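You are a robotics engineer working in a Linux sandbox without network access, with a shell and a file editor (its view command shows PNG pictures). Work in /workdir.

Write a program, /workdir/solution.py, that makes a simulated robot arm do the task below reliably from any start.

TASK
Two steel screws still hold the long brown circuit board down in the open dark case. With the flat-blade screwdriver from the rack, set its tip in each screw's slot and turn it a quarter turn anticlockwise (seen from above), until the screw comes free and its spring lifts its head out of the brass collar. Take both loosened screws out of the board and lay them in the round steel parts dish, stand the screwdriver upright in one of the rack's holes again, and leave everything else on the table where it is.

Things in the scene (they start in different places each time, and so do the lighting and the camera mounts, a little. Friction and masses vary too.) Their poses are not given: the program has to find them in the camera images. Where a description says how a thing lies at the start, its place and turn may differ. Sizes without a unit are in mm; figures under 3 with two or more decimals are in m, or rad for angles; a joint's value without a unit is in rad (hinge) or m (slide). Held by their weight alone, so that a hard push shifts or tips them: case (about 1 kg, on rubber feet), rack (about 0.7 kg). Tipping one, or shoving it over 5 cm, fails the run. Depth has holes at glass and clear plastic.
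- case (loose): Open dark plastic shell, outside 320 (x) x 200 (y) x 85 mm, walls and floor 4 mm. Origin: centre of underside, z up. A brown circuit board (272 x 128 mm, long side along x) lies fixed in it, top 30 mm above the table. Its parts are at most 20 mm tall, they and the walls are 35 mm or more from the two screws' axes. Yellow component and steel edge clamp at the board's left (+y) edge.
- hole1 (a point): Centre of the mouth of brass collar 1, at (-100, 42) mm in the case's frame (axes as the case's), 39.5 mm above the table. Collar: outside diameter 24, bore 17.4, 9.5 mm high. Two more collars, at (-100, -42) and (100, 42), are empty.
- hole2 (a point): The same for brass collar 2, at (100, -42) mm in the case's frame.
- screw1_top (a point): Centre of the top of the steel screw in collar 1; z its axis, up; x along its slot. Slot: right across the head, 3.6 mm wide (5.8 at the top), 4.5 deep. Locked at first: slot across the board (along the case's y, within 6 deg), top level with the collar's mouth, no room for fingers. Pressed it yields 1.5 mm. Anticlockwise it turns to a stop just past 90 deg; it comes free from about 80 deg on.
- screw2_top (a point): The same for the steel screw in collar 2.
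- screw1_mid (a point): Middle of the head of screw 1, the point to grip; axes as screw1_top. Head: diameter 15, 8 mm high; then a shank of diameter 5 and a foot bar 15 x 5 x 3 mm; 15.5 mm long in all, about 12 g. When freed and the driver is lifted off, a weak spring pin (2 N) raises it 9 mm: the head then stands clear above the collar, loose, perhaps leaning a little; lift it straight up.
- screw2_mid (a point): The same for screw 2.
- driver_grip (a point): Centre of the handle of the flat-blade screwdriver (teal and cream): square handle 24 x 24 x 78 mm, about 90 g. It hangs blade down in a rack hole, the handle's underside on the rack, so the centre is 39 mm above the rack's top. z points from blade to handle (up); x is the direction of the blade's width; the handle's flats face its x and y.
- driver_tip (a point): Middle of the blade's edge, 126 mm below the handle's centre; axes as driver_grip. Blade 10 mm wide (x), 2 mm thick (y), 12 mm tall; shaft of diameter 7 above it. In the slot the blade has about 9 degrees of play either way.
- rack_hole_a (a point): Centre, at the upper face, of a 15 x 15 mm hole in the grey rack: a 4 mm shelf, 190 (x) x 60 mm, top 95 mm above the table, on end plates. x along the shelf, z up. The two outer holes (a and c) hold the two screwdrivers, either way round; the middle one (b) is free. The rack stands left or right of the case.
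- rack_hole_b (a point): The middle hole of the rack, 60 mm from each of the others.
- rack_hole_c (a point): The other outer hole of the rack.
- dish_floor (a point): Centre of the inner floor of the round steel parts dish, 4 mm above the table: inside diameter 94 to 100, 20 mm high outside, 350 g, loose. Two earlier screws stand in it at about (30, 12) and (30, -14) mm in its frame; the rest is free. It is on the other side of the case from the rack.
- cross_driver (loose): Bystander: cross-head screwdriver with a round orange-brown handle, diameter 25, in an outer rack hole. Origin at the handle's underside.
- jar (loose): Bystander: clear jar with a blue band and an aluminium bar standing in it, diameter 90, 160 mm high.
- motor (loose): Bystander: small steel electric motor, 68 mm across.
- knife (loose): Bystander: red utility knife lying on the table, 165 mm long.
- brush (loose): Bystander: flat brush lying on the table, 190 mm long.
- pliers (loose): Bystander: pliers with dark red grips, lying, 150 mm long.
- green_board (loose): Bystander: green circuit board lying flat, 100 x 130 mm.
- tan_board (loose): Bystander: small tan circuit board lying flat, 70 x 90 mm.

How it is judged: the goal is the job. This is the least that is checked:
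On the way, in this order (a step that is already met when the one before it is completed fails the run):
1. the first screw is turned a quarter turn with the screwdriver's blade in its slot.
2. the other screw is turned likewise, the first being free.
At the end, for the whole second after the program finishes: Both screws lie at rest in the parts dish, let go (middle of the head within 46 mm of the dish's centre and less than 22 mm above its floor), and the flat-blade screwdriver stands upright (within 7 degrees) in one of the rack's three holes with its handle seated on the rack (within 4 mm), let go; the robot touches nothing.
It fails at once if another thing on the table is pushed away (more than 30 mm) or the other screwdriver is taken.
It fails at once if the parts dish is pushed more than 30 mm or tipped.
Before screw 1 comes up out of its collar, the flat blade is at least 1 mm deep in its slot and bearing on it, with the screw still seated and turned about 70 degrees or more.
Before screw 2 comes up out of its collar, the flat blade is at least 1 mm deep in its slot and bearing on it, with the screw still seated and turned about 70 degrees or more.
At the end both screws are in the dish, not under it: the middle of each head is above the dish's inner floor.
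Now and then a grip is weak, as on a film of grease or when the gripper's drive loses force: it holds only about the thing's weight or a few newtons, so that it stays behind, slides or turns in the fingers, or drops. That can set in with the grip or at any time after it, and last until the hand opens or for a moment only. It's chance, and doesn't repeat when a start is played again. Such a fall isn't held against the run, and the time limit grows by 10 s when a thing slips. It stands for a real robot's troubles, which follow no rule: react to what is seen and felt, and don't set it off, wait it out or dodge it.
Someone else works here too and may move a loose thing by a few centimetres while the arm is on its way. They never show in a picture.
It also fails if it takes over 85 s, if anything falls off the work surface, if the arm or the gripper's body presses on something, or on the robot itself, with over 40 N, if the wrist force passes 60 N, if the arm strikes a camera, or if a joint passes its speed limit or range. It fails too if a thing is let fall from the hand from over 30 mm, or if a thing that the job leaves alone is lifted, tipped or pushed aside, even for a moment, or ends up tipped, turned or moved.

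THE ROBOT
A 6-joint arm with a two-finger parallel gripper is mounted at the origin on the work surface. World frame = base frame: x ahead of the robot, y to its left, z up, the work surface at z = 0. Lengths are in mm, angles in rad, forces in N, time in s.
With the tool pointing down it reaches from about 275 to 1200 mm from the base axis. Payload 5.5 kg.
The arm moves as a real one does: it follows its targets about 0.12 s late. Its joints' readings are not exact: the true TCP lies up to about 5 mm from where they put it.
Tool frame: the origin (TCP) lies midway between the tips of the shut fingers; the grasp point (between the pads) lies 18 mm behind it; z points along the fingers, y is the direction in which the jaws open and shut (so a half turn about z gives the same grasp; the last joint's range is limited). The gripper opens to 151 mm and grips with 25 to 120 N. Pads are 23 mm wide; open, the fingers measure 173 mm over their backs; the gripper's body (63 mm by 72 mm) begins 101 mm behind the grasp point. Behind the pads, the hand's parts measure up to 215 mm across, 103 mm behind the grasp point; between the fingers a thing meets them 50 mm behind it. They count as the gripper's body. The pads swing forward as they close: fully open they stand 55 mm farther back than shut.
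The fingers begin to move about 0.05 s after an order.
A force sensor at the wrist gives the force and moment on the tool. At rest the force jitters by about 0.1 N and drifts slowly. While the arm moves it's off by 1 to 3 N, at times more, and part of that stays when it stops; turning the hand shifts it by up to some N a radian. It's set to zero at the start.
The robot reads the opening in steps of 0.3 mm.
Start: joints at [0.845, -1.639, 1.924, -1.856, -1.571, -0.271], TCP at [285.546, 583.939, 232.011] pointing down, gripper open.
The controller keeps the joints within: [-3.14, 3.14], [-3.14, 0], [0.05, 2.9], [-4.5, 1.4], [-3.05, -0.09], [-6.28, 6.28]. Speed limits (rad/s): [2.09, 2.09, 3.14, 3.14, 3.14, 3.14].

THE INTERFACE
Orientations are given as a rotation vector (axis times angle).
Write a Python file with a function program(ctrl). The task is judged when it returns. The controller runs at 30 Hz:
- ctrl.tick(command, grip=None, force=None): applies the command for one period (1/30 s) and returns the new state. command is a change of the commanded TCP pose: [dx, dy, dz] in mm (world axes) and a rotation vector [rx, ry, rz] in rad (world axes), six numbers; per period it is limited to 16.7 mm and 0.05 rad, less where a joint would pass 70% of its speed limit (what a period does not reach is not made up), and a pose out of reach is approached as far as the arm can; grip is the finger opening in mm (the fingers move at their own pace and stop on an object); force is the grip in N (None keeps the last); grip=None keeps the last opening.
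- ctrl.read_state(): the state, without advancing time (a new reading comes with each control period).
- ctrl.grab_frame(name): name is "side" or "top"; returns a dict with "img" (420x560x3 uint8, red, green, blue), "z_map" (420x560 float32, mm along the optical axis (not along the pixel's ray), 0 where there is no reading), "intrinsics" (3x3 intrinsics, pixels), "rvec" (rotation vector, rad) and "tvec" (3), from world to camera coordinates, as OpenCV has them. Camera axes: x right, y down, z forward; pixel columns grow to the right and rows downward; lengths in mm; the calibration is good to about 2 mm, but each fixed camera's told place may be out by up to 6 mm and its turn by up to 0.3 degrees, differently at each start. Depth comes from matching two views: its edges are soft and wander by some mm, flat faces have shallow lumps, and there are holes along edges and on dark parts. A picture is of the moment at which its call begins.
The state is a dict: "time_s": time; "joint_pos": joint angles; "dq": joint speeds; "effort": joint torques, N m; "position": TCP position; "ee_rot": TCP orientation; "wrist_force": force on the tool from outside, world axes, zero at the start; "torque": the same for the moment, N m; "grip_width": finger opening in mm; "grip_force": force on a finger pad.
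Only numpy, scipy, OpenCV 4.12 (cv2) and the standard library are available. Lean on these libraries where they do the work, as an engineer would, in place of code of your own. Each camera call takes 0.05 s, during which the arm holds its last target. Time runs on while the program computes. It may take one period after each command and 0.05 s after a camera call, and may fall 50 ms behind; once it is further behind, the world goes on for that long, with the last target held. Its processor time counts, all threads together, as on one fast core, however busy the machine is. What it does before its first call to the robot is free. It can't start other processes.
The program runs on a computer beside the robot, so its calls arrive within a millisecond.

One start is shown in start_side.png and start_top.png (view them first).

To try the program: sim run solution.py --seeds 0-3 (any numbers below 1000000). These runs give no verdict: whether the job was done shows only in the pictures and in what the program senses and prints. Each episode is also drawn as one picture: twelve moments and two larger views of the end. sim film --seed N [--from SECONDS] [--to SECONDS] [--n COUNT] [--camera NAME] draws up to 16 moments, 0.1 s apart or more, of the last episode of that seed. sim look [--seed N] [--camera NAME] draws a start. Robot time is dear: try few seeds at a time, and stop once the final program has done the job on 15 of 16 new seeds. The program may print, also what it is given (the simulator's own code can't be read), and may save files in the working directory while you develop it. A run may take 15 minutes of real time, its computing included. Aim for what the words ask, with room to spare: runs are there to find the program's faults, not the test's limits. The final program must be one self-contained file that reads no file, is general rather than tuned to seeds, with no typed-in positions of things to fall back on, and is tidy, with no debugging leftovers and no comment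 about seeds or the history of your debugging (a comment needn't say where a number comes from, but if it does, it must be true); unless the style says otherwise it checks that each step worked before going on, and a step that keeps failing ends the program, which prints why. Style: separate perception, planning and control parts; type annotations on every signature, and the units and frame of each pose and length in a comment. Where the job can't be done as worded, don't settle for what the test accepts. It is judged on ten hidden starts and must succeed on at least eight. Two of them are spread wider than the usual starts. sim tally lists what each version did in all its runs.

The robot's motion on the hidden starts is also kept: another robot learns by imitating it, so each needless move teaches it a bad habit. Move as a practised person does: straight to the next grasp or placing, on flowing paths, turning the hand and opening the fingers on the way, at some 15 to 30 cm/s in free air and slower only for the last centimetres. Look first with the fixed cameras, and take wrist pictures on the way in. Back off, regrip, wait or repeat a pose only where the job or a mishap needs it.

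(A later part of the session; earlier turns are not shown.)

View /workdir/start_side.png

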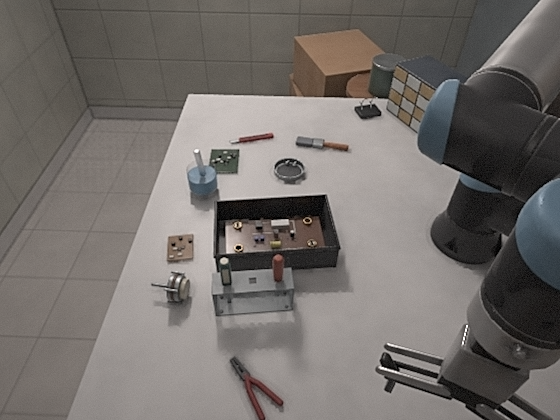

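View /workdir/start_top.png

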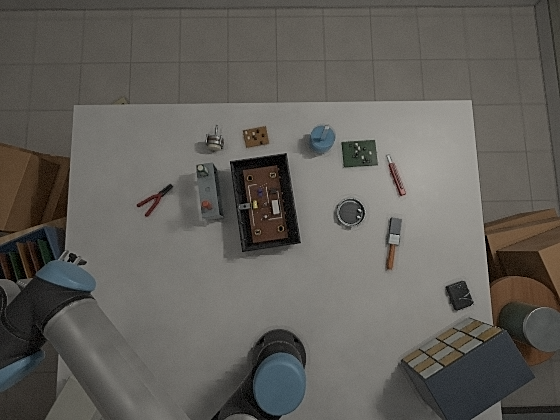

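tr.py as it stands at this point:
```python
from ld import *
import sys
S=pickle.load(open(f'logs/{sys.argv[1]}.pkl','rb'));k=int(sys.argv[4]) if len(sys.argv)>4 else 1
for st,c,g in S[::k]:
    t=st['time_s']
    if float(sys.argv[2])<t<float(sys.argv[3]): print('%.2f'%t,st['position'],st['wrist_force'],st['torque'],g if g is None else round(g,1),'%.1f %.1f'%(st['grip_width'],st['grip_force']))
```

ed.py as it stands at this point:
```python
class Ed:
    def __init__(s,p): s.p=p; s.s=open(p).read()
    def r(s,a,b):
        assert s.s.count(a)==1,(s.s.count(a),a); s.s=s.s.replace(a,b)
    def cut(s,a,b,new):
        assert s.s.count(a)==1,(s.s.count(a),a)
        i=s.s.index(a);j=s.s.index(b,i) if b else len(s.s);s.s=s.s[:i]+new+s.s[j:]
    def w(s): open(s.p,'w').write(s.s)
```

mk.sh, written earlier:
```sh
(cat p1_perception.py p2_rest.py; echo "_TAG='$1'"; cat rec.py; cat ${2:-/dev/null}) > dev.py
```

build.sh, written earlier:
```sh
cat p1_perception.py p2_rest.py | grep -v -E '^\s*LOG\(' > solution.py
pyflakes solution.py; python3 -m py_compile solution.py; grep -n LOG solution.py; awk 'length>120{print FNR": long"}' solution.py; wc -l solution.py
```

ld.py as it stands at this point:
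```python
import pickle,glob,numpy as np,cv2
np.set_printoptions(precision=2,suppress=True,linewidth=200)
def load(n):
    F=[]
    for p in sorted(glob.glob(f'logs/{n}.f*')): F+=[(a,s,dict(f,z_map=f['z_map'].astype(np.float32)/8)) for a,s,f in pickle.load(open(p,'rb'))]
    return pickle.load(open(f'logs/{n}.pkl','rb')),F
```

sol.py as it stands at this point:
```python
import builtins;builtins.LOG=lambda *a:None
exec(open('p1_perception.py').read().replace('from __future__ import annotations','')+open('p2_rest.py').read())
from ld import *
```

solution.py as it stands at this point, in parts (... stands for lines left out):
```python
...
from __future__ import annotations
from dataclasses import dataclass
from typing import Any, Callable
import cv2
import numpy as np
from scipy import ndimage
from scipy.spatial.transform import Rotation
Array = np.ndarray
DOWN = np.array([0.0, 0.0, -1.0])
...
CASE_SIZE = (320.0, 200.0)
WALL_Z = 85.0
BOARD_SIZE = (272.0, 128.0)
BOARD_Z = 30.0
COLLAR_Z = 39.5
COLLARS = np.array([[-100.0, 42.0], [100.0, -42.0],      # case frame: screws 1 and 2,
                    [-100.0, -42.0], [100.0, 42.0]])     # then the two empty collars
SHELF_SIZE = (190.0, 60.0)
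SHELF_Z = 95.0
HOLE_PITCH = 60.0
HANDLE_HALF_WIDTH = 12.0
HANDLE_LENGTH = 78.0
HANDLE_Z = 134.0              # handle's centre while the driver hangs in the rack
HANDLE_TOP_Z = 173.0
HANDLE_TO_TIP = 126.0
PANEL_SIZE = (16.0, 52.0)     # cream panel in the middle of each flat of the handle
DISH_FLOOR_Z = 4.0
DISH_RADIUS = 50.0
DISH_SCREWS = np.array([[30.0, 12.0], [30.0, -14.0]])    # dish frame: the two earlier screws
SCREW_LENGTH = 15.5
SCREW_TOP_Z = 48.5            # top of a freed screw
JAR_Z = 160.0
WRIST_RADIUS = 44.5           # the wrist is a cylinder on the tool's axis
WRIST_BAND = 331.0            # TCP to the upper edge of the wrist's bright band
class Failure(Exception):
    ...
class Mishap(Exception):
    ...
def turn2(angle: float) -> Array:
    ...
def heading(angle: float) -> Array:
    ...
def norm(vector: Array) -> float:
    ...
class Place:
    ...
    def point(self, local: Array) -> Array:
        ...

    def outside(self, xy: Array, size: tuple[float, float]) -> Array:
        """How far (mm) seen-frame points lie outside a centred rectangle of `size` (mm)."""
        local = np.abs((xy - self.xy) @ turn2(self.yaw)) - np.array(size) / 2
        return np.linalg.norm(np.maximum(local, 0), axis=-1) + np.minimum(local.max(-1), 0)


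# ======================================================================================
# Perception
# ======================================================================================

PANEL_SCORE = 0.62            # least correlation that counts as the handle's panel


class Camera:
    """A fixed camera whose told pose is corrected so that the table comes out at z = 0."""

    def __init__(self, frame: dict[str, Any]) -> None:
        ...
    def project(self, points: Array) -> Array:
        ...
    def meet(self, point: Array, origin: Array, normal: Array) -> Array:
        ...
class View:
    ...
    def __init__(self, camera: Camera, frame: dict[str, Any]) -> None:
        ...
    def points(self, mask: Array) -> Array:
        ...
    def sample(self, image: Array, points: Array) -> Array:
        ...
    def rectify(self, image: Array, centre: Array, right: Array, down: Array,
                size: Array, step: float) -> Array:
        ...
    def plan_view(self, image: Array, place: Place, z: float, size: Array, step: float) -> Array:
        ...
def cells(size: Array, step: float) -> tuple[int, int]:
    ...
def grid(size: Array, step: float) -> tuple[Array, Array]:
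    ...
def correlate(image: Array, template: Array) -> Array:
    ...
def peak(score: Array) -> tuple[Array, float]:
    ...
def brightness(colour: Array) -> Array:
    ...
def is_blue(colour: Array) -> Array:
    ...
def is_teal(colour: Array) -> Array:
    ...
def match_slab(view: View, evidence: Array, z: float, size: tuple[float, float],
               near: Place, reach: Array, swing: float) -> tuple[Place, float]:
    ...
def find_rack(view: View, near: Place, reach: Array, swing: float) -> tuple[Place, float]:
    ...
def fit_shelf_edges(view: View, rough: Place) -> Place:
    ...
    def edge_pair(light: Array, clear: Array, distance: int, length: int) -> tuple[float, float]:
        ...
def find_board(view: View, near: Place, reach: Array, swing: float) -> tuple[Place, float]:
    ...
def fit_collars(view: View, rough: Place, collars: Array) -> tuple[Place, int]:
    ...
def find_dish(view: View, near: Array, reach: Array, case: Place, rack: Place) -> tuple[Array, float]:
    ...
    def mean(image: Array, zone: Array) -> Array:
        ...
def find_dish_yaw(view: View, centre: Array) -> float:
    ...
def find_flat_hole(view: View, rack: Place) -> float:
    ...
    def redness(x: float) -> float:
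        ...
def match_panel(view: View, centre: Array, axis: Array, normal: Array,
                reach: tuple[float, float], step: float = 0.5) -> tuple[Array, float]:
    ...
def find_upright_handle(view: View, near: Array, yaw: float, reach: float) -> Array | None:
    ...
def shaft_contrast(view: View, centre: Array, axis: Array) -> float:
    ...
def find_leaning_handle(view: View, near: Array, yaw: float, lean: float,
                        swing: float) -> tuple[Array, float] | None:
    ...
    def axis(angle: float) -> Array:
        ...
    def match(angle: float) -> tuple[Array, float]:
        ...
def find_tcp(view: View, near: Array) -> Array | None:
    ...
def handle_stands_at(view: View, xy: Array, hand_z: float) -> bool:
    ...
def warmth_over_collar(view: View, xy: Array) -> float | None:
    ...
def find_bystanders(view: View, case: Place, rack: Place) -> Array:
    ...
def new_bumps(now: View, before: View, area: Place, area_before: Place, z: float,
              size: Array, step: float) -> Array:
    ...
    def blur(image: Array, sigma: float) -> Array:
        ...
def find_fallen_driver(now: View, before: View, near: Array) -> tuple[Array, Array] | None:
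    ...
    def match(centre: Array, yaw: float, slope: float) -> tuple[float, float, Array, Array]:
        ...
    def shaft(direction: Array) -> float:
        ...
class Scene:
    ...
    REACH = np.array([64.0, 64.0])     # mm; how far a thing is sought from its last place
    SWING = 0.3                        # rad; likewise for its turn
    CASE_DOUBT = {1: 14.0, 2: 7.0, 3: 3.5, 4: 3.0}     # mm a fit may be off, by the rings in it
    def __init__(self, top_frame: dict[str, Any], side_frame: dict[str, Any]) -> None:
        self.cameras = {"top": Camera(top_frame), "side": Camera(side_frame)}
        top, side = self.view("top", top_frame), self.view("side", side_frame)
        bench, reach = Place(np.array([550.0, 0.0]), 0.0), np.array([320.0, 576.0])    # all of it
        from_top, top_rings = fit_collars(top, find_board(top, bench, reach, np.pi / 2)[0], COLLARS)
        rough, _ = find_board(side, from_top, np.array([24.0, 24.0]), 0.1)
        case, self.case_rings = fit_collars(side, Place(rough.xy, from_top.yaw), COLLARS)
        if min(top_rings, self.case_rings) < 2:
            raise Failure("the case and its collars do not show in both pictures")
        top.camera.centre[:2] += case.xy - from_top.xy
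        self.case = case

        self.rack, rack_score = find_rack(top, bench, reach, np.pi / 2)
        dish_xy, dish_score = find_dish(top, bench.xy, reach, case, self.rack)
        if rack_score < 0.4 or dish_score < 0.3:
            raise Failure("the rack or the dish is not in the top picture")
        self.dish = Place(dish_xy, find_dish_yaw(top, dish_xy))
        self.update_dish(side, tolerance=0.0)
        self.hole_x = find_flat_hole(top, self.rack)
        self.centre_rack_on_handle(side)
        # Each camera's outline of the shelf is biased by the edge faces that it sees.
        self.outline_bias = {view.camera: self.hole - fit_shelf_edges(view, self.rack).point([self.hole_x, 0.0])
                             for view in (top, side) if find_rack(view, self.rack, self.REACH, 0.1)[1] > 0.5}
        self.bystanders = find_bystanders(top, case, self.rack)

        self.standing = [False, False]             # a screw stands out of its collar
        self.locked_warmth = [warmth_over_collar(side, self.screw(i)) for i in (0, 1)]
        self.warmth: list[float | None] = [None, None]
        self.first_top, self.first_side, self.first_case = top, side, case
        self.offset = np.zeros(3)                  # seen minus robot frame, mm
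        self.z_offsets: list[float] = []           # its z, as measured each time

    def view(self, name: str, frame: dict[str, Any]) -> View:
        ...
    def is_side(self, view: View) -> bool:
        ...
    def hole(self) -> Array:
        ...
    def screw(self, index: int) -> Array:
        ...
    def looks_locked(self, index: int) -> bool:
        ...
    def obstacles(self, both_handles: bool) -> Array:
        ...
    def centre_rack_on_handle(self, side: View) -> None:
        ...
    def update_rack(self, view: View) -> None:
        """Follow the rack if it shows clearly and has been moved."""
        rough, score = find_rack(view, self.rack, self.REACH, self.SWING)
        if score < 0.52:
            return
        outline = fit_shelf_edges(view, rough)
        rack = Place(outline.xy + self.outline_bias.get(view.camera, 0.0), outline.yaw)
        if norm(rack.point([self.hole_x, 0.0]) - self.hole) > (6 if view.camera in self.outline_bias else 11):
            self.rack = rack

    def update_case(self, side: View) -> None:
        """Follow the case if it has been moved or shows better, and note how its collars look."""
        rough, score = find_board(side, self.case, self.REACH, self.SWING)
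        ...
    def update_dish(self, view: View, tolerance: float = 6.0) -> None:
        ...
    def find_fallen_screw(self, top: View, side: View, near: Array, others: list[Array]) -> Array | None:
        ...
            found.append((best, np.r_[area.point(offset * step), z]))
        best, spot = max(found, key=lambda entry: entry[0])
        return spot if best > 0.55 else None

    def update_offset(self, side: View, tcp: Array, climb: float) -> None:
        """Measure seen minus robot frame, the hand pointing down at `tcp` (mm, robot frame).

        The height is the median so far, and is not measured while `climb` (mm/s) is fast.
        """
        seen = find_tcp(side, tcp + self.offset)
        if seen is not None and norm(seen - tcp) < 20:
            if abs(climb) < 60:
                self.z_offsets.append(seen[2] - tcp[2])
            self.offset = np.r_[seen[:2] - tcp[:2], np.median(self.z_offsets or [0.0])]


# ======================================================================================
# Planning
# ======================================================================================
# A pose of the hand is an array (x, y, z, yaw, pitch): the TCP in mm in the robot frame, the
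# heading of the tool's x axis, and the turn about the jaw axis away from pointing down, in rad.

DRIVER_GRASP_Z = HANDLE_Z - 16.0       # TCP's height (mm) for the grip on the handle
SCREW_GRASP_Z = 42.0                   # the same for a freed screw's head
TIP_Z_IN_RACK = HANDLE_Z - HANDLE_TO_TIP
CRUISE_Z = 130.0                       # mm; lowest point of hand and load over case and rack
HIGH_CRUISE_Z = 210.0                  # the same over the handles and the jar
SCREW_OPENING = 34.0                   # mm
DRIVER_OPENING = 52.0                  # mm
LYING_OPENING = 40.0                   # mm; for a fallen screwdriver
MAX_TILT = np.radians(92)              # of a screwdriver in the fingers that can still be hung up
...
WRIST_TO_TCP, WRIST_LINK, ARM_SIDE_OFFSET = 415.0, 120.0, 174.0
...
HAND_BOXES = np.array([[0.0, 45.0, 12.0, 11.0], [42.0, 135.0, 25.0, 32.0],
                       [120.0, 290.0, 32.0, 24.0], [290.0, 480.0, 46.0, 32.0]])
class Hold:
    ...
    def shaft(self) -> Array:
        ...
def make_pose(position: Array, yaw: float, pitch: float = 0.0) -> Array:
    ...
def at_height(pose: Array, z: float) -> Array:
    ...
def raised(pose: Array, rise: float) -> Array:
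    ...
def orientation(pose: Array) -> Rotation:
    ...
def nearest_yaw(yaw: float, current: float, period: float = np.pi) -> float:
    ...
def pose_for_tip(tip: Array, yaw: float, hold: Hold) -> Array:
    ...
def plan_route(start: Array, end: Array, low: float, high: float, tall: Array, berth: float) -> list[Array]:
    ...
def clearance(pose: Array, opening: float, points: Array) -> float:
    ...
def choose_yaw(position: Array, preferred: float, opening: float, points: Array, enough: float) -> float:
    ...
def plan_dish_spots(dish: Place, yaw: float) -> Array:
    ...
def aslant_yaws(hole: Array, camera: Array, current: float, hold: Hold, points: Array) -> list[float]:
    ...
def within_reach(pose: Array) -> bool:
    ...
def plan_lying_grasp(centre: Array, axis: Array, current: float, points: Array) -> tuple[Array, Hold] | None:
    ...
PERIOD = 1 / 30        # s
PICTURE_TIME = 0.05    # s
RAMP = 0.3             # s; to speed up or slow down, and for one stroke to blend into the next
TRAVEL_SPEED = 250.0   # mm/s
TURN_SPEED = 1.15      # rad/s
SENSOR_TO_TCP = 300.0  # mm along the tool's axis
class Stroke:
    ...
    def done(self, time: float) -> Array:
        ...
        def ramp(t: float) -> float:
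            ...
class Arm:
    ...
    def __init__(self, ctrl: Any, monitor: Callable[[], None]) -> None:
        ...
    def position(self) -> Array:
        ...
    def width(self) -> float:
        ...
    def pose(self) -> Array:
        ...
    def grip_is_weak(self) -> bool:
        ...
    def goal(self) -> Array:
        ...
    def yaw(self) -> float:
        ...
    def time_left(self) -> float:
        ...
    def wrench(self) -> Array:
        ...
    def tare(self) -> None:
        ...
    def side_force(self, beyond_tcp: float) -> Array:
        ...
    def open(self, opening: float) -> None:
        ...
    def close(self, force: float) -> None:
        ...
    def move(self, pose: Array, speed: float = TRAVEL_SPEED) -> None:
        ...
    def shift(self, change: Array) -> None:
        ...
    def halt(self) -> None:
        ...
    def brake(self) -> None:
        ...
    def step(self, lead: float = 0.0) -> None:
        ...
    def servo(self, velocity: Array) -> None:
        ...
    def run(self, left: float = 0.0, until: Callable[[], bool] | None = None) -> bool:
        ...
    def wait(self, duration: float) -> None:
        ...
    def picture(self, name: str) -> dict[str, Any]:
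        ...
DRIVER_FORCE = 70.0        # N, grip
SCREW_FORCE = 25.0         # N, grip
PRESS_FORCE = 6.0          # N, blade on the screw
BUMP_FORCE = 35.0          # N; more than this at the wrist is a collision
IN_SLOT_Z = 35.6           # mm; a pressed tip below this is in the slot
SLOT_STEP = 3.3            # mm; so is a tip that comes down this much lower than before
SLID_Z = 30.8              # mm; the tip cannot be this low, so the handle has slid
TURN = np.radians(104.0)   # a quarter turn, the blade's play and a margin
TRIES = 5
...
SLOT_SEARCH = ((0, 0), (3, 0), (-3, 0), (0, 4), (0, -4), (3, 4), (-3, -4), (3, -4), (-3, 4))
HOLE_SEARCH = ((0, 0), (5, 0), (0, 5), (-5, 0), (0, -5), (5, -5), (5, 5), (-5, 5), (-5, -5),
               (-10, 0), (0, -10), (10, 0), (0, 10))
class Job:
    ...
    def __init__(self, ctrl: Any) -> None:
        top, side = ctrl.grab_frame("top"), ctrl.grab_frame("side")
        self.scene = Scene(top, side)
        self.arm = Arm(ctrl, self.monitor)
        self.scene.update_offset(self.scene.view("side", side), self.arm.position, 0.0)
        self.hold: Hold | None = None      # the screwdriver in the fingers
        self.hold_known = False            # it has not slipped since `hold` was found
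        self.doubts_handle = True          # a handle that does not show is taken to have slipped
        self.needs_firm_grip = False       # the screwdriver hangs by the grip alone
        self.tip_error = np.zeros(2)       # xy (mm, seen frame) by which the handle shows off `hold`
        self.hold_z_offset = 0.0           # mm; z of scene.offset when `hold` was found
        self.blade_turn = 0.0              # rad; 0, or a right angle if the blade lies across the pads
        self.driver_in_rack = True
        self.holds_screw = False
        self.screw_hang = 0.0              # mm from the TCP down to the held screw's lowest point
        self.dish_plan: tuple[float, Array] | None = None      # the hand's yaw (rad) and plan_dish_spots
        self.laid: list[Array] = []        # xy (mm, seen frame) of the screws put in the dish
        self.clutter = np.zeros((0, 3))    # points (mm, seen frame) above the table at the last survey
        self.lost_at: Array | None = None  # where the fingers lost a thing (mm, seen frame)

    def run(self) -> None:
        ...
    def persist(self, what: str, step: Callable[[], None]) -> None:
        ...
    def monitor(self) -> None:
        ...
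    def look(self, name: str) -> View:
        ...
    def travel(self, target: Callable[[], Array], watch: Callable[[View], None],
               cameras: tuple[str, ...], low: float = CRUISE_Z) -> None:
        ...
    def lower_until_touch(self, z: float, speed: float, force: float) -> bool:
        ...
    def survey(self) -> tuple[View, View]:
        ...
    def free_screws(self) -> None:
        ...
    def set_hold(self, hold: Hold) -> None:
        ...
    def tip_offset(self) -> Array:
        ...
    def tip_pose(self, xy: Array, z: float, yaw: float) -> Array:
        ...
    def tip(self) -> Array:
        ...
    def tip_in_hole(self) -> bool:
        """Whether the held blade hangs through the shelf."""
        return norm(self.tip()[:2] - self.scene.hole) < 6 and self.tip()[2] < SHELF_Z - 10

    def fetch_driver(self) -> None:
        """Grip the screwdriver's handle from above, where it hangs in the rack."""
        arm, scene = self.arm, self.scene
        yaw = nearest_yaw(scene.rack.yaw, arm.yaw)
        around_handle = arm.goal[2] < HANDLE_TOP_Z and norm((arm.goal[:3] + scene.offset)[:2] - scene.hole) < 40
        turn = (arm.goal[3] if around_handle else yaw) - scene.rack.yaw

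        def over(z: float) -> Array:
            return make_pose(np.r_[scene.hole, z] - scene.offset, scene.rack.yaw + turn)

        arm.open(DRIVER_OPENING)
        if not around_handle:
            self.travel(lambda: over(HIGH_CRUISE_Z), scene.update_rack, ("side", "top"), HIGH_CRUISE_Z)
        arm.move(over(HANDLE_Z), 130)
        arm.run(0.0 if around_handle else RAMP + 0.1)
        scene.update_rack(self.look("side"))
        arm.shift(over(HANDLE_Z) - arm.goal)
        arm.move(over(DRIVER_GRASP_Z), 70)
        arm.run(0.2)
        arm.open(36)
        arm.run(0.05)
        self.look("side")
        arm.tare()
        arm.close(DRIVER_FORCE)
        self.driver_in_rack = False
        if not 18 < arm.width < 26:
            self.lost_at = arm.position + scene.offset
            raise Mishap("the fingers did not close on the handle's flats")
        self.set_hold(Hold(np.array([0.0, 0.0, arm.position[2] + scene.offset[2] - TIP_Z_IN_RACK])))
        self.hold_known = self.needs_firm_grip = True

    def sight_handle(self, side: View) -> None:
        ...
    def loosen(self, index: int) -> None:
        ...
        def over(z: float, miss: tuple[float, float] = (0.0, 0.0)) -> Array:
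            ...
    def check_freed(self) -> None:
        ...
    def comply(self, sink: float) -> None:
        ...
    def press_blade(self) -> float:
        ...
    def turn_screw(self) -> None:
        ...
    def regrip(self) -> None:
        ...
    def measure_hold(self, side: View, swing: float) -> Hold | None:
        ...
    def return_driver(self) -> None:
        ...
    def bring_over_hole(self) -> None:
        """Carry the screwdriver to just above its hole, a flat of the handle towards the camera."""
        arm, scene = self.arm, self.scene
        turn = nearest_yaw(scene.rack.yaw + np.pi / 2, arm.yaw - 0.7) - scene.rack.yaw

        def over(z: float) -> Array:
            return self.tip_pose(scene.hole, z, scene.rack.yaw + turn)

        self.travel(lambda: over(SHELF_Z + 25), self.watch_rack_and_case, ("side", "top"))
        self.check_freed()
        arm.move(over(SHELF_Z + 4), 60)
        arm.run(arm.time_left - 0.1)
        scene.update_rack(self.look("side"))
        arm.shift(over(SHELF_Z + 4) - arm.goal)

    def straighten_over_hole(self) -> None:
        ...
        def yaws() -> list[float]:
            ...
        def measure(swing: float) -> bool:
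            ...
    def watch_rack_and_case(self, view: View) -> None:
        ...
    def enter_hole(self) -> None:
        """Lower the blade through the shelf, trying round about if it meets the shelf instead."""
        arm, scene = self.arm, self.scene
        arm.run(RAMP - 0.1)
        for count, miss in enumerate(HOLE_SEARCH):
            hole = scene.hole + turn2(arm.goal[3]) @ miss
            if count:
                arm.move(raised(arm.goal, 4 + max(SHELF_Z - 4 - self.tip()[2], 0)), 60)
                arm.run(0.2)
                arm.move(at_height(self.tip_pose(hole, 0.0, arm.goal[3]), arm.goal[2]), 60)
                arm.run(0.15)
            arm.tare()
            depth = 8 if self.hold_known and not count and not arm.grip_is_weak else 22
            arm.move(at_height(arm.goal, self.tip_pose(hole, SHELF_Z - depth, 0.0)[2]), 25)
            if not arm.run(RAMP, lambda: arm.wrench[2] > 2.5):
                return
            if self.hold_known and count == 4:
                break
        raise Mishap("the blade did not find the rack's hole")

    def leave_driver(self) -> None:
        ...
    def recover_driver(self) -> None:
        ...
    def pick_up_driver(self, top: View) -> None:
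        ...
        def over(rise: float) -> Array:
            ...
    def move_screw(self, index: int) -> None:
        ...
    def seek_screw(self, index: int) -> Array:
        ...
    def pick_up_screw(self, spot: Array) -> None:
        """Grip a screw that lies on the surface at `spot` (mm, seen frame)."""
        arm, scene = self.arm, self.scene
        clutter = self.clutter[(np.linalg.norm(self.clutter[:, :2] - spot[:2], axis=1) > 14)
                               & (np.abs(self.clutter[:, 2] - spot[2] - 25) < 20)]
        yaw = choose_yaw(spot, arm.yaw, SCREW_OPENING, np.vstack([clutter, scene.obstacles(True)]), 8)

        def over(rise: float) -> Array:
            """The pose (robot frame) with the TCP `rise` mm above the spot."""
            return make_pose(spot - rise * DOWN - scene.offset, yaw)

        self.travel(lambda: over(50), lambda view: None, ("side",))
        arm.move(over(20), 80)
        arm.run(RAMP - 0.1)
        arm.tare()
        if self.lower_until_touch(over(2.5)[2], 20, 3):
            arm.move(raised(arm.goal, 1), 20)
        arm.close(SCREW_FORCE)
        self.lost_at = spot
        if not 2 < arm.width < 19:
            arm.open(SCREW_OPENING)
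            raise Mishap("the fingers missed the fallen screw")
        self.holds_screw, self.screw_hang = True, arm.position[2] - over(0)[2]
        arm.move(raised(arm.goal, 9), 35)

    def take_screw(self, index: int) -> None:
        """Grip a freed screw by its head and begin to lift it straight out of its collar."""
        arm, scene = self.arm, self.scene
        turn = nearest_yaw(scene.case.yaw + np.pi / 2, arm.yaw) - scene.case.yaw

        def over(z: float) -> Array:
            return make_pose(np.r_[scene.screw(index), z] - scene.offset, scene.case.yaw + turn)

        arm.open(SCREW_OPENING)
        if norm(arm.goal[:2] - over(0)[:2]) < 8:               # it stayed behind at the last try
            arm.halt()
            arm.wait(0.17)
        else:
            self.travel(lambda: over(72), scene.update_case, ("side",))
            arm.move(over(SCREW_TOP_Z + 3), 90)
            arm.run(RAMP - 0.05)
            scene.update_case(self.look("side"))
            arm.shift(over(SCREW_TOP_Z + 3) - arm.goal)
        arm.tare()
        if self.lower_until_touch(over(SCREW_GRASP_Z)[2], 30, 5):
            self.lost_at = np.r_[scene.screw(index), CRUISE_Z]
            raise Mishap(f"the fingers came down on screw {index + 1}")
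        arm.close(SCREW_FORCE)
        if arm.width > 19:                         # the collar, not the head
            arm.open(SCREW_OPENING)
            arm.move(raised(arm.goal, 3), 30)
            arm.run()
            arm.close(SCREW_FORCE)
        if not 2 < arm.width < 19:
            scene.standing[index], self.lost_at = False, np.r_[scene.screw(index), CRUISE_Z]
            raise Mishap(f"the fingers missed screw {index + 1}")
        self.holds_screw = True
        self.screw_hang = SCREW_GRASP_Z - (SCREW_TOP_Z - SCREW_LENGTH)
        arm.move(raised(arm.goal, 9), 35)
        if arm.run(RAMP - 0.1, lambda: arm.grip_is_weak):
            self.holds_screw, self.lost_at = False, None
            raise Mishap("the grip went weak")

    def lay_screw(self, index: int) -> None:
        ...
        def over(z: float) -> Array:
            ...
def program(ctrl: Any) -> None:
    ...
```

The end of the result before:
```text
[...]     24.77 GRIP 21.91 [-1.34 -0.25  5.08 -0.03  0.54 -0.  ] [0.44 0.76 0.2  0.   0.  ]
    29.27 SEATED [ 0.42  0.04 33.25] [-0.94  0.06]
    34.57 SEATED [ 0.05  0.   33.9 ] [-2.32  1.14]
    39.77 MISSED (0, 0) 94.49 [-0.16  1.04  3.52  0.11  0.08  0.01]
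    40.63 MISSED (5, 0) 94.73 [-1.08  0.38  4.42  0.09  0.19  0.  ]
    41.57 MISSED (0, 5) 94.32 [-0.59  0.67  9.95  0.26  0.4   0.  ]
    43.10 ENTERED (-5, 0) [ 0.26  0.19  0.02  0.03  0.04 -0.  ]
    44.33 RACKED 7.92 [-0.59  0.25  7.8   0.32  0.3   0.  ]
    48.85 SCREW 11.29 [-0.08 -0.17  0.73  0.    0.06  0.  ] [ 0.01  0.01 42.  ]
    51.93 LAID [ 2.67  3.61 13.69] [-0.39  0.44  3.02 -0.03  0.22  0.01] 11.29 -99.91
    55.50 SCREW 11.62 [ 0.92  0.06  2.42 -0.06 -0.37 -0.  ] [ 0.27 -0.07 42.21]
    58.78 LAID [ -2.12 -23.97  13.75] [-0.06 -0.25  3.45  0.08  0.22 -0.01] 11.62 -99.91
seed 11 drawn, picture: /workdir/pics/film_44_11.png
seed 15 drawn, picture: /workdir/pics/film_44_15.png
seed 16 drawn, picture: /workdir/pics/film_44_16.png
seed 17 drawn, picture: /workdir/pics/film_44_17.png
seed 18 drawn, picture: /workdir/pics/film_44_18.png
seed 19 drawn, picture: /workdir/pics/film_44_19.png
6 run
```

```bash
cd /workdir && cat > ev3.py <<'EOF'
from sol import *
for p in sorted(glob.glob('logs/[begh]_*.txt')):
    n=p[5:-4];S=pickle.load(open(f'logs/{n}.pkl','rb'));t=np.array([s[0]['time_s'] for s in S]);P=np.array([s[0]['position'] for s in S])
    at=lambda x:P[np.argmin(abs(t-x))];yw=lambda x:Rotation.from_rotvec(S[np.argmin(abs(t-x))][0]['ee_rot']).as_euler('ZYX')[0]
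    out=[]
    for l in open(p):
        w=l.split()
        if len(w)<2: continue
        if w[1]=='GRIP': g=at(float(w[0]));gy=yw(float(w[0]));out.append('G')
        if w[1]=='HOLD': out.append('h')
        if w[1] in('MISSED','ENTERED'): out.append('%s%s'%(w[1][0],np.round((at(float(w[0]))-g)[:2]@turn2(gy),1)))
    print(n,' '.join(out[:22]))
EOF
python3 ev3.py; grep -v -E " turn | warmth | case " logs/h_42223.txt | sed -n '1,50p'; grep -v -E " turn | warmth | case " logs/h_64797.txt | sed -n '1,30p';  grep -v -E " turn | warmth | case " logs/h_61700.txt | awk '$1>16&&$1<23'
```

```text
b_27185 G G h h h E[-2.4 -4.4]
b_41388 G h E[-1.  -0.5]
b_42195 G G h E[-1.1  0.3]
b_64705 G G h E[-0.1 -0.3]
e_27185 G E[1.4 0.2]
e_41388 G E[-0.5  1.2]
e_48351 G h h E[-0.2 -2.2]
e_50281 G E[0.8 3.4]
g_23101 G h h M[-0.6  4.5] E[2.4 0.5] G h h M[1.1 2.2] M[-3.9  2.2] M[ 1.1 -2.8] E[6.  2.2] G h h h M[ 6.5 -3.3] M[11.3 -3.3] M[6.4 1.7] E[ 1.5 -3.3] G
g_35378 G G E[-0.1 -2.1]
g_41327 G E[-0.3  0.6]
g_49094 G E[-0.7 -0. ]
g_61700 G h h E[-1.2  4.4] G h h h h h h h M[-15.2 398.4]
g_63114 G h h E[-1.9  2. ]
h_23101 G E[-1.  -0.8]
h_38182 G E[0.  0.5]
h_42223 G M[ 2.1 -7.4] M[  2.4 -12.4] M[ 7.2 -7.2] M[ 1.9 -2.5] M[-2.8 -7.7] h h E[-0.4 -0.8]
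h_54723 G E[-1.5 -0.2]
h_61700 G M[-1.1  0. ] M[-1.1 -5. ] M[ 3.9 -0. ] E[-1.1  5.1]
h_64797 G h h M[-4.4 -7.2] M[ -7.8 -10.9] M[ -0.8 -10.7] M[-0.9 -3.7] M[-8.  -3.7] M[-11.4  -7.5] M[ -4.3 -14.3] M[ 2.8 -7.3] E[-4.5 -0.1] G M[1.  0.2] M[4.6 3.6] M[-2.4  3.9] E[-2.6 -3.3]
0.00 dish True 0.92 [-0.91 -3.  ]
0.00 dish0 True 0.92 [-0.91 -3.  ]
0.00 panel 0.89
0.00 offset [-3.3   2.21  0.8 ] 0.00
2.49 offset [-1.3   0.45  1.87] -5.27
2.49 rack True 0.61 [-0.22 -0.63]
3.14 rack False 0.62 [0.27 0.79]
3.69 offset [0.71 0.21 1.95] -6.68
3.69 rack True 0.61 [ 0.22 -1.55]
4.34 offset [ 1.74 -0.76  1.63] -128.64
4.34 rack True 0.62 [-0.34 -1.54]
4.92 offset [ 1.22 -0.63  1.76] -28.55
5.31 GRIP 22.58 [-0.43 -0.1   5.79  0.02 -0.02 -0.01] [-0.52  0.13 -0.06 -0.    0.  ]
6.24 offset None 30.77
6.89 offset [0.74 1.3  1.74] -0.26
7.44 offset [-0.84  1.48  1.81] -75.05
7.44 panel 0.95
7.44 handle [-0.4  -1.66]
7.69 offset [0.46 1.2  1.75] -176.82
7.69 panel 0.95
7.69 handle [-2.15 -0.98]
9.07 SEATED [ 0.13 -0.04 33.51] [-2.15 -0.98]
11.57 offset [-0.38  1.2   1.88] 90.52
12.22 offset [0.07 1.54 1.4 ] -0.31
12.78 offset [0.69 2.44 1.36] 0.26
12.78 panel 0.94
12.78 handle [-0.64 -1.59]
13.03 offset [-0.28  2.38  1.2 ] -13.77
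13.03 panel 0.95
13.03 handle [-0.47 -1.35]
14.34 SEATED [ 0.09 -0.01 34.3 ] [-0.47 -1.35]
17.24 offset [0.54 1.08 0.76] 9.22
17.24 rack True 0.61 [-0.51 -8.59]
17.24 RACK MOVED True 0.61 [-0.51 -8.59] 0.06
18.44 offset None 0.81
18.44 panel 0.93
18.44 handle [ 0.15 -2.03]
18.44 rack True 0.60 [-0.15 -3.6 ]
18.66 offset None -42.11
18.66 panel 0.95
18.66 handle [-0.51 -2.34]
18.66 rack True 0.60 [-0.45 -3.43]
19.41 MISSED (0, 0) 94.60 [-1.    0.9  11.25  0.49  0.47  0.  ]
20.21 MISSED (5, 0) 94.93 [-0.7   0.35  5.25  0.13  0.12  0.01]
21.11 MISSED (0, 5) 94.59 [-0.64  0.94 11.58  0.56  0.53 -0.  ]
22.01 MISSED (-5, 0) 94.29 [-1.55  1.11  8.96  0.49  0.48 -0.01]
22.88 MISSED (0, -5) 94.67 [-1.19  0.73  9.41  0.33  0.4   0.  ]
23.44 offset None 125.67
23.44 rack True 0.59 [0.53 7.08]
23.44 RACK MOVED True 0.59 [0.53 7.08] -0.06
0.00 dish True 0.58 [ 1.56 -0.33]
0.00 dish0 True 0.58 [ 1.56 -0.33]
0.00 panel 0.70
0.00 offset [1.63 1.56 0.85] 0.00
2.65 offset [6.12 0.75 0.37] -6.07
3.30 rack False 0.59 [ 0.08 -0.97]
3.85 offset [8.29 2.22 0.57] -5.39
3.85 rack True 0.61 [ 4.23 -5.18]
3.85 RACK MOVED True 0.61 [ 4.23 -5.18] 0.03
4.53 offset [7.36 1.55 3.14] -130.62
4.53 rack True 0.57 [ 0.   -0.07]
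5.12 offset [7.99 1.03 1.25] -28.68
5.50 GRIP 21.91 [-0.    1.02  5.53  0.34  0.02 -0.01] [ 0.64 -0.52  0.14  0.    0.  ]
7.10 offset [6.71 2.31 2.6 ] 0.22
7.75 offset [6.12 2.2  2.77] 0.33
7.75 panel 0.70
7.75 handle [-0.9   0.34]
8.30 offset [5.34 2.53 3.92] -65.85
8.30 panel 0.89
8.30 handle [-0.26  1.33]
10.15 offset None 45.73
11.35 offset None -149.11
11.35 rack True 0.59 [-0.09  0.15]
11.87 offset None -2.41
11.87 lean 5.72 [ 5.35  6.58 -1.19] 0.81 [-6.88] 0.50
11.87 HOLD (array([-11.  ,  -0.  , 111.64]), np.float64(-1.145915590261603))
12.72 HOLD None
13.87 MISSED (0, 0) 97.50 [-1.07  0.49  5.59  0.14  0.17  0.  ]
14.77 MISSED (5, 0) 97.18 [-1.78  0.72 13.13  0.5   0.67 -0.01]
15.67 MISSED (0, 5) 97.49 [-0.8   0.99  7.31  0.21  0.22 -0.01]
17.45 offset [ 1.11  6.08 -3.04] 166.86
18.65 offset None -0.54
18.65 panel 0.72
18.65 handle [3.72 1.73]
18.65 rack True 0.57 [ 1.09 -0.94]
18.90 offset None -32.98
18.90 panel 0.80
18.90 handle [3.04 0.86]
18.90 rack True 0.59 [ 0.52 -0.92]
19.65 MISSED (0, 0) 94.52 [-0.11  0.29  3.21  0.08  0.06 -0.  ]
20.48 MISSED (5, 0) 94.82 [-0.37  0.17  5.78  0.08  0.21 -0.  ]
21.38 MISSED (0, 5) 94.39 [-0.06  0.57  3.42  0.1   0.11  0.  ]
22.88 ENTERED (-5, 0) [-0.47  0.24 -0.12  0.03  0.04  0.  ]
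```

```bash
cd /workdir && grep -E "offset|SCREW" logs/h_54723.txt | awk '{print}' | tail -32; python3 tr.py h_54723 21.6 23.3 2 | cut -c1-140; grep -h SCREW logs/[gh]_*.txt | cut -c1-70
```

```text
0.00 offset [-2.13 -3.6   2.99] 0.00
1.16 offset [-0.8  -4.08  3.41] -22.63
1.77 offset [-1.14 -4.18  3.32] -130.59
2.36 offset [-0.55 -4.61  2.97] -27.70
3.94 offset [ 0.24 -4.65  3.71] -0.08
4.59 offset [ 0.77 -5.    4.21] 0.40
5.14 offset [ 0.78 -6.34  4.18] -86.16
5.39 offset [ 1.65 -6.77  3.78] -174.52
9.28 offset [ 1.2  -6.22  4.21] 96.08
9.93 offset [ 3.97 -5.82  3.99] -0.52
10.47 offset [ 4.   -5.15  3.38] -0.19
10.72 offset [ 3.93 -5.49  3.03] -15.23
15.18 offset [ 2.35 -5.54  3.49] 0.48
16.38 offset [-0.23 -4.18  3.59] -0.34
16.59 offset [-0.39 -4.06  3.7 ] -49.77
19.44 offset [-0.71 -3.86  2.62] 216.91
19.76 offset [-0.36 -3.81  3.84] 11.43
20.41 offset [ 0.75 -5.71  3.86] -95.62
20.96 offset [ 1.85 -6.14  4.24] -140.12
21.38 offset [ 2.23 -6.51  3.4 ] -92.12
22.39 SCREW 18.92 [-4.69  0.86 13.96  0.31  1.85 -0.01] [ 0.51 -0.13 42.53]
23.36 offset [ 2.05 -6.22  4.08] 190.65
24.56 offset [ 3.65 -8.27  3.44] -189.18
26.64 offset [ 2.64 -7.59  4.15] 216.92
27.29 offset [ 3.73 -6.78  3.67] -0.21
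27.84 offset [ 2.02 -5.6   3.22] -80.23
28.26 offset [ 1.89 -4.97  3.1 ] -93.76
30.07 SCREW 11.29 [-0.04  0.03  1.03  0.02  0.04  0.01] [ 0.01  0.01 44.99]
31.11 offset [ 2.48 -5.61  3.3 ] 123.05
32.31 offset [ 2.17 -7.97  4.02] -180.22
21.62 [433.43  78.2   48.18] [-0.74  3.54 -0.12] [ 0.13  0.06 -0.05] 34.0 33.9 0.0
21.69 [433.4   78.28  46.97] [-0.96  3.7   0.45] [ 0.14  0.05 -0.05] 34.0 33.9 0.0
21.76 [433.36  78.38  45.48] [-0.71  3.44  0.19] [ 0.14  0.05 -0.05] 34.0 33.9 0.0
21.82 [433.33  78.4   43.7 ] [-1.45  3.61  0.61] [ 0.14  0.07 -0.04] 34.0 33.9 0.0
21.89 [433.29  78.42  41.86] [-1.43  3.65  0.2 ] [ 0.15  0.07 -0.04] 34.0 33.9 0.0
21.96 [433.28  78.45  40.31] [-1.36  3.3   0.08] [ 0.14  0.07 -0.04] 34.0 33.9 0.0
22.02 [433.21  78.45  39.21] [-1.34  3.2  -0.35] [ 0.14  0.07 -0.04] 34.0 33.9 0.0
22.09 [433.21  78.47  38.66] [-1.28  3.32 -0.06] [ 0.14  0.07 -0.03] 31.4 33.9 0.0
22.16 [433.26  78.45  38.5 ] [-1.11  3.47  0.27] [ 0.14  0.07 -0.04] 26.4 30.2 0.0
22.23 [433.27  78.45  38.46] [0.55 3.26 0.05] [ 0.1  -0.89 -0.04] 21.4 25.2 1.5
22.29 [433.68  78.34  38.7 ] [-2.17  3.52  8.16] [ 0.18  0.31 -0.05] 16.4 20.3 16.6
22.36 [433.82  78.33  38.97] [-6.13  4.12 13.65] [ 0.5   2.04 -0.05] 0.0 18.9 24.9
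22.43 [433.81  78.33  39.  ] [-5.84  3.98 12.97] [ 0.45  1.89 -0.05] 0.0 18.9 24.4
22.49 [433.81  78.34  39.03] [-5.63  3.94 12.41] [ 0.42  1.77 -0.04] 0.0 18.6 24.3
22.56 [433.82  78.31  39.18] [-6.84  4.53 33.98] [ 0.73  1.89 -0.03] 0.0 15.6 19.7
22.62 [434.16  78.27  40.19] [-1.29  3.34  4.07] [ 0.15  0.2  -0.04] 0.0 11.6 25.0
22.69 [433.47  78.39  40.81] [-1.3   3.27 -0.65] [ 0.14  0.09 -0.04] 0.0 11.6 24.9
22.76 [433.25  78.45  42.44] [-1.02  3.53 -0.46] [ 0.14  0.06 -0.05] 0.0 11.6 24.9
22.82 [433.27  78.45  44.38] [-0.81  3.69 -0.4 ] [ 0.14  0.04 -0.05] 0.0 11.6 24.9
22.89 [433.26  78.45  46.38] [-0.65  3.25 -0.74] [ 0.13  0.03 -0.04] 0.0 11.6 24.9
22.96 [433.08  78.5   49.62] [-1.36  3.68 -1.1 ] [ 0.15  0.05 -0.05] 0.0 11.6 24.9
23.02 [432.87  78.52  55.87] [-0.95  3.23 -1.58] [ 0.14  0.05 -0.05] 0.0 11.6 24.9
23.09 [432.9   78.52  66.03] [-1.14  3.3  -1.35] [ 0.14  0.06 -0.05] 0.0 11.6 24.9
23.16 [433.09  78.48  79.09] [-0.85  3.48 -0.37] [ 0.14  0.03 -0.06] 0.0 11.6 24.9
23.23 [433.3   78.45  93.38] [-0.74  3.01  0.06] [ 0.12  0.03 -0.04] 0.0 11.6 24.9
23.29 [433.46  78.16 107.87] [-0.52  2.9   1.16] [ 0.24  0.03 -0.05] 0.0 11.6 24.9
23.98 SCREW 11.62 [ 0.04  0.39  0.95  0.   -0.03  0.  ] [ 0.06 -0.01 4
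32.80 SCREW 11.29 [ 0.21  0.07  0.41  0.01 -0.05  0.  ] [ 0.09 -0.02 4
33.87 SCREW 11.29 [ 0.35 -0.13  0.14 -0.01 -0.14  0.  ] [ 0.21 -0.02 4
22.38 SCREW 11.62 [ 0.53  0.51  6.79  0.14 -0.16 -0.01] [ 0.58 -0.13 4
29.27 SCREW 11.62 [ 0.6   0.16  2.68  0.07 -0.16 -0.  ] [ 0.2  -0.06 4
24.62 SCREW 11.29 [ 0.41 -0.4   0.72 -0.01 -0.16 -0.  ] [ 0.12 -0.02 4
25.75 SCREW 11.29 [-0.16 -0.05  0.1   0.01  0.03 -0.  ] [ 0.19  0.01 4
36.35 SCREW 11.29 [ 2.17  0.04  2.7  -0.05 -0.72  0.01] [ 0.44 -0.15 4
27.81 SCREW 11.62 [-0.75  0.41  5.75  0.39  0.17  0.  ] [ 0.4  -0.06 4
35.29 SCREW 11.62 [ 0.19 -0.27  1.38 -0.03  0.04 -0.01] [ 0.04 -0.01 4
36.39 SCREW 11.29 [ 0.03 -0.07  0.23 -0.06  0.04 -0.  ] [ 0.08 -0.03 4
25.36 SCREW 11.62 [-0.12 -0.42  0.71  0.06  0.07 -0.  ] [ 0.05 -0.   4
32.74 SCREW 11.62 [ 0.84 -0.14  2.14  0.03 -0.25 -0.  ] [ 0.24 -0.05 4
24.23 SCREW 10.96 [ 1.29 -1.28  3.69 -0.18 -0.59  0.  ] [ 0.46 -0.06 4
31.38 SCREW 11.29 [ 2.17 -1.54  3.62 -0.19 -0.95 -0.02] [ 0.59 -0.16 4
32.48 SCREW 10.96 [-0.66  0.43  2.07  0.06  0.    0.02] [ 0.98 -0.26 4
32.08 SCREW 11.62 [-0.35 -0.05  1.32  0.01  0.03  0.  ] [ 0.04 -0.01 4
39.86 SCREW 11.95 [ 0.63  1.25  6.1   0.22 -0.03 -0.01] [ 0.41 -0.08 4
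22.39 SCREW 18.92 [-4.69  0.86 13.96  0.31  1.85 -0.01] [ 0.51 -0.13 4
30.07 SCREW 11.29 [-0.04  0.03  1.03  0.02  0.04  0.01] [ 0.01  0.01 4
28.47 SCREW 10.96 [ 0.28 -0.15  1.   -0.06 -0.01  0.01] [ 0.01  0.02 4
35.68 SCREW 10.96 [ 0.13  0.3   1.22  0.    0.02 -0.01] [ 0.02  0.02 4
48.85 SCREW 11.29 [-0.08 -0.17  0.73  0.    0.06  0.  ] [ 0.01  0.01 4
55.50 SCREW 11.62 [ 0.92  0.06  2.42 -0.06 -0.37 -0.  ] [ 0.27 -0.07 4
```

```bash
cd /workdir && cat > fix5.py <<'EOF'
from ed import Ed
e=Ed('p2_rest.py')
e.r('''        self.z_offsets: list[float] = []           # its z, as measured each time
''','''        self.z_offsets: list[float] = []           # its z, as measured each time
        self.xy_offsets: list[tuple[Array, Array]] = []    # each time the TCP's xy and its xy (mm)
''')
e.cut('''        The height is the median so far''','''

# ======================================================================================
# Planning''','''        Its z is the median so far, and is not measured while `climb` (mm/s) is fast. If the
        wrist is out of the picture, its xy is that measured nearest to `tcp`.
        """
        seen = find_tcp(side, tcp + self.offset)
        LOG('offset', None if seen is None else seen - tcp, climb)
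        if seen is not None and norm(seen - tcp) < 20:
            self.xy_offsets.append((tcp[:2], seen[:2] - tcp[:2]))
            if abs(climb) < 60:
                self.z_offsets.append(seen[2] - tcp[2])
        if self.z_offsets:
            _, xy = min(self.xy_offsets, key=lambda entry: norm(entry[0] - tcp[:2]))
            self.offset = np.r_[xy, np.median(self.z_offsets)]
''')
e.r('''        if norm(rack.point([self.hole_x, 0.0]) - self.hole) > (6 if view.camera in self.outline_bias else 11):
''','''        if norm(rack.point([self.hole_x, 0.0]) - self.hole) > (11 if self.is_side(view) else 8):
''')
e.r('''            self.rack = rack

''','''            self.rack = rack
            if self.is_side(view):
                self.centre_rack_on_handle(view)

''')
e.r('''        self.hold_known = self.needs_firm_grip = True
''','''        self.taken_at = Place(arm.position[:2] - scene.hole, turn)
        self.hold_known = self.needs_firm_grip = True
''')
e.r('''        self.driver_in_rack = True
        self.holds_screw = False
''','''        self.driver_in_rack = True
        self.taken_at = np.zeros(4)        # the hand's pose at the last grip on it, less the hole's
        self.holds_screw = False
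''')
e.r("self.taken_at = Place(arm.position[:2] - scene.hole, turn)","self.taken_at = arm.pose - make_pose(np.r_[scene.hole, TIP_Z_IN_RACK], scene.rack.yaw)")
e.r("self.taken_at = np.zeros(4)        # the hand's pose at the last grip on it, less the hole's","self.taken_at = np.zeros(5)        # the pose at that grip less the tip's and the rack's (mm, rad)")
e.r('''        self.driver_in_rack = True
        self.taken_at''','''        self.driver_in_rack = True         # until the grip on its handle
        self.taken_at''')
e.cut('''        """Carry the screwdriver to just above its hole, a flat''','''        self.travel(lambda: over(SHELF_Z + 25)''','''        """Carry the screwdriver to just above its hole, held as it was when it came out."""
        arm, scene = self.arm, self.scene
        yaw = scene.rack.yaw + self.taken_at[3]
        half_turns = nearest_yaw(yaw, arm.yaw) - yaw

        def over(z: float) -> Array:
            return make_pose(np.r_[scene.hole, z], scene.rack.yaw + half_turns) + self.taken_at

''')
e.cut('''        arm.run(RAMP - 0.1)
        for count, miss in enumerate(HOLE_SEARCH):''','''            if not arm.run(RAMP, lambda: arm.wrench[2] > 2.5):''','''        arm.run(RAMP - 0.1)
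        above = arm.goal
        for count, miss in enumerate(HOLE_SEARCH):
            if count:
                arm.move(raised(arm.goal, 4 + max(SHELF_Z - 4 - self.tip()[2], 0)), 60)
                arm.run(0.2)
                arm.move(np.r_[above[:2] + turn2(above[3]) @ miss, arm.goal[2:]], 60)
                arm.run(0.15)
            arm.tare()
            depth = 8 if self.hold_known and not count and not arm.grip_is_weak else 22
            arm.move(at_height(arm.goal, self.tip_pose(scene.hole, SHELF_Z - depth, 0.0)[2]), 25)
''')
e.r("SCREW_GRASP_Z = 42.0 ","SCREW_GRASP_Z = 44.0 ")
e.r('''        if arm.width > 19:                         # the collar, not the head
''','''        if arm.width > 17 or arm.wrench[2] > 8:    # on the collar, not the head
''')
e.r("arm.move(raised(arm.goal, 3), 30)","arm.move(raised(arm.goal, 2.5), 30)")
e.r('''        if not 2 < arm.width < 19:
            scene.standing''','''        if not 2 < arm.width < 17:
            scene.standing''')
e.r("over(SCREW_TOP_Z + 3), 90","over(SCREW_TOP_Z + 4), 90")
e.r("over(SCREW_TOP_Z + 3) - arm.goal","over(SCREW_TOP_Z + 4) - arm.goal")
e.r("return norm(self.tip()[:2] - self.scene.hole) < 6 and","return norm(self.tip()[:2] - self.scene.hole) < 12 and")
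e.w()
EOF
python3 fix5.py; sh build.sh; sh mk.sh i; sim run dev.py --seeds 16,19,20-23 | cut -c1-150
```

```text
1639 solution.py
seed 16: ran (35.95 s, 0.13 s of it while the program computed)
  peaks (forces smoothed over 0.04 s; joint_speed as a share of its limit): {'wrist_N': 10.11, 'joint_speed': 0.6}
  printed:
    Done: both screws are in the dish and the screwdriver stands in the rack
    LOG logs/i_54723 t=34.5
    2.72 GRIP 22.24 [-0.04 -0.25  6.18 -0.04  0.07 -0.01] [ 0.66 -0.23 -0.06  0.    0.  ]
    6.75 SEATED [ 0.03 -0.01 33.33] [-0.79  0.08]
    12.08 SEATED [ 0.23  0.02 33.95] [-1.44 -0.93]
    17.38 ENTERED (0, 0) [-0.22  0.43  0.17 -0.01 -0.01 -0.  ]
    18.72 RACKED 7.94 [-1.31 -0.33  8.93 -0.27  0.48 -0.01]
    22.43 SCREW 11.29 [-0.47  0.01  1.05  0.    0.04 -0.01] [ 0.03  0.   44.03]
    26.02 LAID [-2.2  -3.98 14.88] [-0.67  1.07  9.15  0.42  0.53  0.01] 11.29 86.73
    29.62 SCREW 11.62 [ 0.7   0.43  4.02  0.19 -0.09  0.01] [ 0.32 -0.06 44.29]
    33.20 LAID [-0.63 24.06 14.22] [-1.45  0.33  6.7   0.26  0.44  0.  ] 11.62 86.73
seed 19: ran (38.57 s, 0.1 s of it while the program computed)
  peaks (forces smoothed over 0.04 s; joint_speed as a share of its limit): {'wrist_N': 9.08, 'joint_speed': 0.51}
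  printed:
    Done: both screws are in the dish and the screwdriver stands in the rack
    LOG logs/i_64797 t=37.1
    5.43 GRIP 21.91 [ 0.37  0.24  4.96  0.04 -0.08 -0.  ] [ 1.46 -0.56  0.14 -0.    0.  ]
    9.87 SEATED [ 0.29  0.01 33.47] [-0.96 -0.22]
    15.17 SEATED [ 0.11  0.01 33.93] [-2.28  0.83]
    20.33 ENTERED (0, 0) [ 0.02  0.71  0.19  0.02 -0.02  0.  ]
    21.67 RACKED 7.97 [-0.72  1.15  8.02  0.38  0.29  0.  ]
    26.12 SCREW 10.96 [ 0.22 -0.25  0.82  0.01  0.03  0.01] [ 0.01 -0.   43.99]
    29.10 LAID [ -2.12 -23.96  15.75] [-0.74 -0.07  4.34  0.07  0.27  0.  ] 10.96 80.09
    32.47 SCREW 11.29 [ 0.52 -0.05  2.71  0.   -0.08  0.  ] [ 0.09 -0.   44.06]
    35.82 LAID [ 2.66  3.61 15.72] [-0.01 -0.72  2.34 -0.03  0.09  0.01] 11.29 80.09
seed 20: ran (37.62 s, 0.08 s of it while the program computed)
  peaks (forces smoothed over 0.04 s; joint_speed as a share of its limit): {'wrist_N': 9.98, 'joint_speed': 0.61}
  printed:
    23.1 s: the grip went weak
    24.2 s: the grip went weak
    Done: both screws are in the dish and the screwdriver stands in the rack
    LOG logs/i_56313 t=36.2
    3.37 GRIP 21.91 [ 0.15 -0.16  4.73  0.04 -0.13  0.  ] [ 0.82  0.01  0.17 -0.    0.  ]
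    7.23 SEATED [ 0.18 -0.03 33.37] [-1.51  0.8 ]
    12.53 SEATED [ 0.07 -0.04 33.99] [-1.32  0.19]
    17.67 ENTERED (0, 0) [-0.02 -0.13  0.27 -0.04 -0.01  0.  ]
    19.00 RACKED 7.97 [-0.35 -0.14  8.27 -0.11  0.42  0.  ]
    22.72 SCREW 10.29 [-0.18 -0.12  1.35  0.04 -0.1   0.01] [ 0.07 -0.01 44.07]
    24.08 SCREW 10.29 [ 0.02  0.15 -0.34  0.04  0.04 -0.  ] [ 0.11 -0.03 44.04]
    25.18 SCREW 10.29 [-0.05  0.09  0.32  0.03 -0.07 -0.01] [ 0.17 -0.06 44.08]
    28.17 LAID [-7.94 -9.99 19.19] [ 0.12  0.58  4.71  0.35 -0.07  0.02] 10.29 90.79
    31.57 SCREW 10.62 [-0.4   0.27  0.87  0.02  0.    0.01] [ 0.06 -0.03 44.06]
    34.92 LAID [-8.25 17.89 14.83] [-0.49  0.23  3.    0.12  0.05 -0.01] 10.62 90.79
seed 21: ran (38.29 s, 0.14 s of it while the program computed)
  peaks (forces smoothed over 0.04 s; joint_speed as a share of its limit): {'wrist_N': 9.47, 'joint_speed': 0.57}
  printed:
    Done: both screws are in the dish and the screwdriver stands in the rack
    LOG logs/i_38065 t=36.8
    2.82 GRIP 21.91 [ 0.54  0.19  4.59  0.08 -0.09 -0.  ] [-0.03 -0.18  0.07  0.    0.  ]
    6.75 SEATED [ 0.28 -0.06 33.8 ] [-0.35 -0.11]
    12.02 SEATED [ 0.12 -0.   34.34] [-0.39 -0.26]
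    17.28 ENTERED (0, 0) [ 0.21  0.11 -0.13 -0.03 -0.03 -0.  ]
    18.62 RACKED 7.99 [-0.69 -0.21  8.24 -0.16  0.31  0.01]
    22.20 SCREW 10.96 [-0.29 -0.57  1.53 -0.01 -0.07 -0.01] [ 0.08 -0.03 44.04]
    26.75 LAID [-10.79 -16.5   15.45] [-0.34  0.53  4.41  0.31  0.17 -0.  ] 10.96 80.62
    31.22 SCREW 11.29 [ 0.34 -0.11  1.36  0.03  0.04  0.01] [ 0.04 -0.01 44.01]
    35.53 LAID [-6.26 11.17 14.8 ] [-0.14  0.12  1.66  0.08  0.03 -0.  ] 11.29 80.62
seed 22: ran (39.92 s, 0.08 s of it while the program computed)
  peaks (forces smoothed over 0.04 s; joint_speed as a share of its limit): {'wrist_N': 9.86, 'joint_speed': 0.49}
  printed:
    Done: both screws are in the dish and the screwdriver stands in the rack
    LOG logs/i_29025 t=38.5
    5.63 GRIP 21.91 [ 0.72 -0.16  5.09  0.03 -0.15 -0.  ] [-0.1   0.76  0.14  0.    0.  ]
    9.77 SEATED [ 0.18 -0.04 32.78] [-0.14 -0.85]
    15.10 SEATED [ 0.09 -0.03 33.56] [0.31 0.14]
    19.93 ENTERED (0, 0) [-0.21  0.08  0.56  0.02 -0.01 -0.01]
    21.27 RACKED 7.97 [-0.42  0.89  7.41  0.25  0.27 -0.01]
    25.42 SCREW 10.62 [-0.6  -0.37  1.74  0.    0.02  0.01] [ 0.09 -0.08 44.06]
    29.03 LAID [-3.6  -6.22 16.06] [-0.82  0.01  5.84 -0.09  0.48 -0.01] 10.62 93.40
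    33.07 SCREW 11.29 [0.04 0.14 2.48 0.03 0.03 0.01] [ 0.05  0.01 44.06]
    37.22 LAID [-5.19 21.74 14.9 ] [-1.59 -0.17  7.65 -0.14  0.61 -0.01] 11.29 93.40
seed 23: ran (37.09 s, 0.07 s of it while the program computed)
  peaks (forces smoothed over 0.04 s; joint_speed as a share of its limit): {'wrist_N': 10.54, 'joint_speed': 0.6}
  printed:
    Done: both screws are in the dish and the screwdriver stands in the rack
    LOG logs/i_57271 t=35.7
    2.77 GRIP 23.24 [-0.57 -0.24  7.33 -0.15  0.31  0.  ] [ 0.14 -0.2  -0.   -0.    0.  ]
    6.64 SEATED [-0.14  0.02 33.66] [-1.53 -1.49]
    11.94 SEATED [ 0.08  0.03 34.3 ] [-1.78 -1.65]
    17.44 ENTERED (0, 0) [ 0.22 -0.4   0.19 -0.03 -0.02 -0.  ]
    18.77 RACKED 7.98 [-2.11 -1.49 10.17 -0.48  0.84 -0.01]
    22.56 SCREW 11.29 [-0.33  0.22  1.39  0.03  0.02  0.01] [ 0.02 -0.02 43.99]
    26.38 LAID [-9.11 -6.7  14.81] [-0.33  0.77  5.13  0.37  0.17  0.  ] 11.29 81.28
    30.44 SCREW 11.62 [ 0.74 -0.43  2.4  -0.05 -0.45  0.  ] [ 0.32 -0.09 44.26]
    34.39 LAID [-4.89 20.97 14.8 ] [ 0.22  0.43  2.46  0.17  0.04 -0.01] 11.62 81.28
seed 16 drawn, picture: /workdir/pics/film_50_16.png
seed 19 drawn, picture: /workdir/pics/film_50_19.png
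seed 20 drawn, picture: /workdir/pics/film_50_20.png
seed 21 drawn, picture: /workdir/pics/film_50_21.png
seed 22 drawn, picture: /workdir/pics/film_50_22.png
seed 23 drawn, picture: /workdir/pics/film_50_23.png
6 run
```

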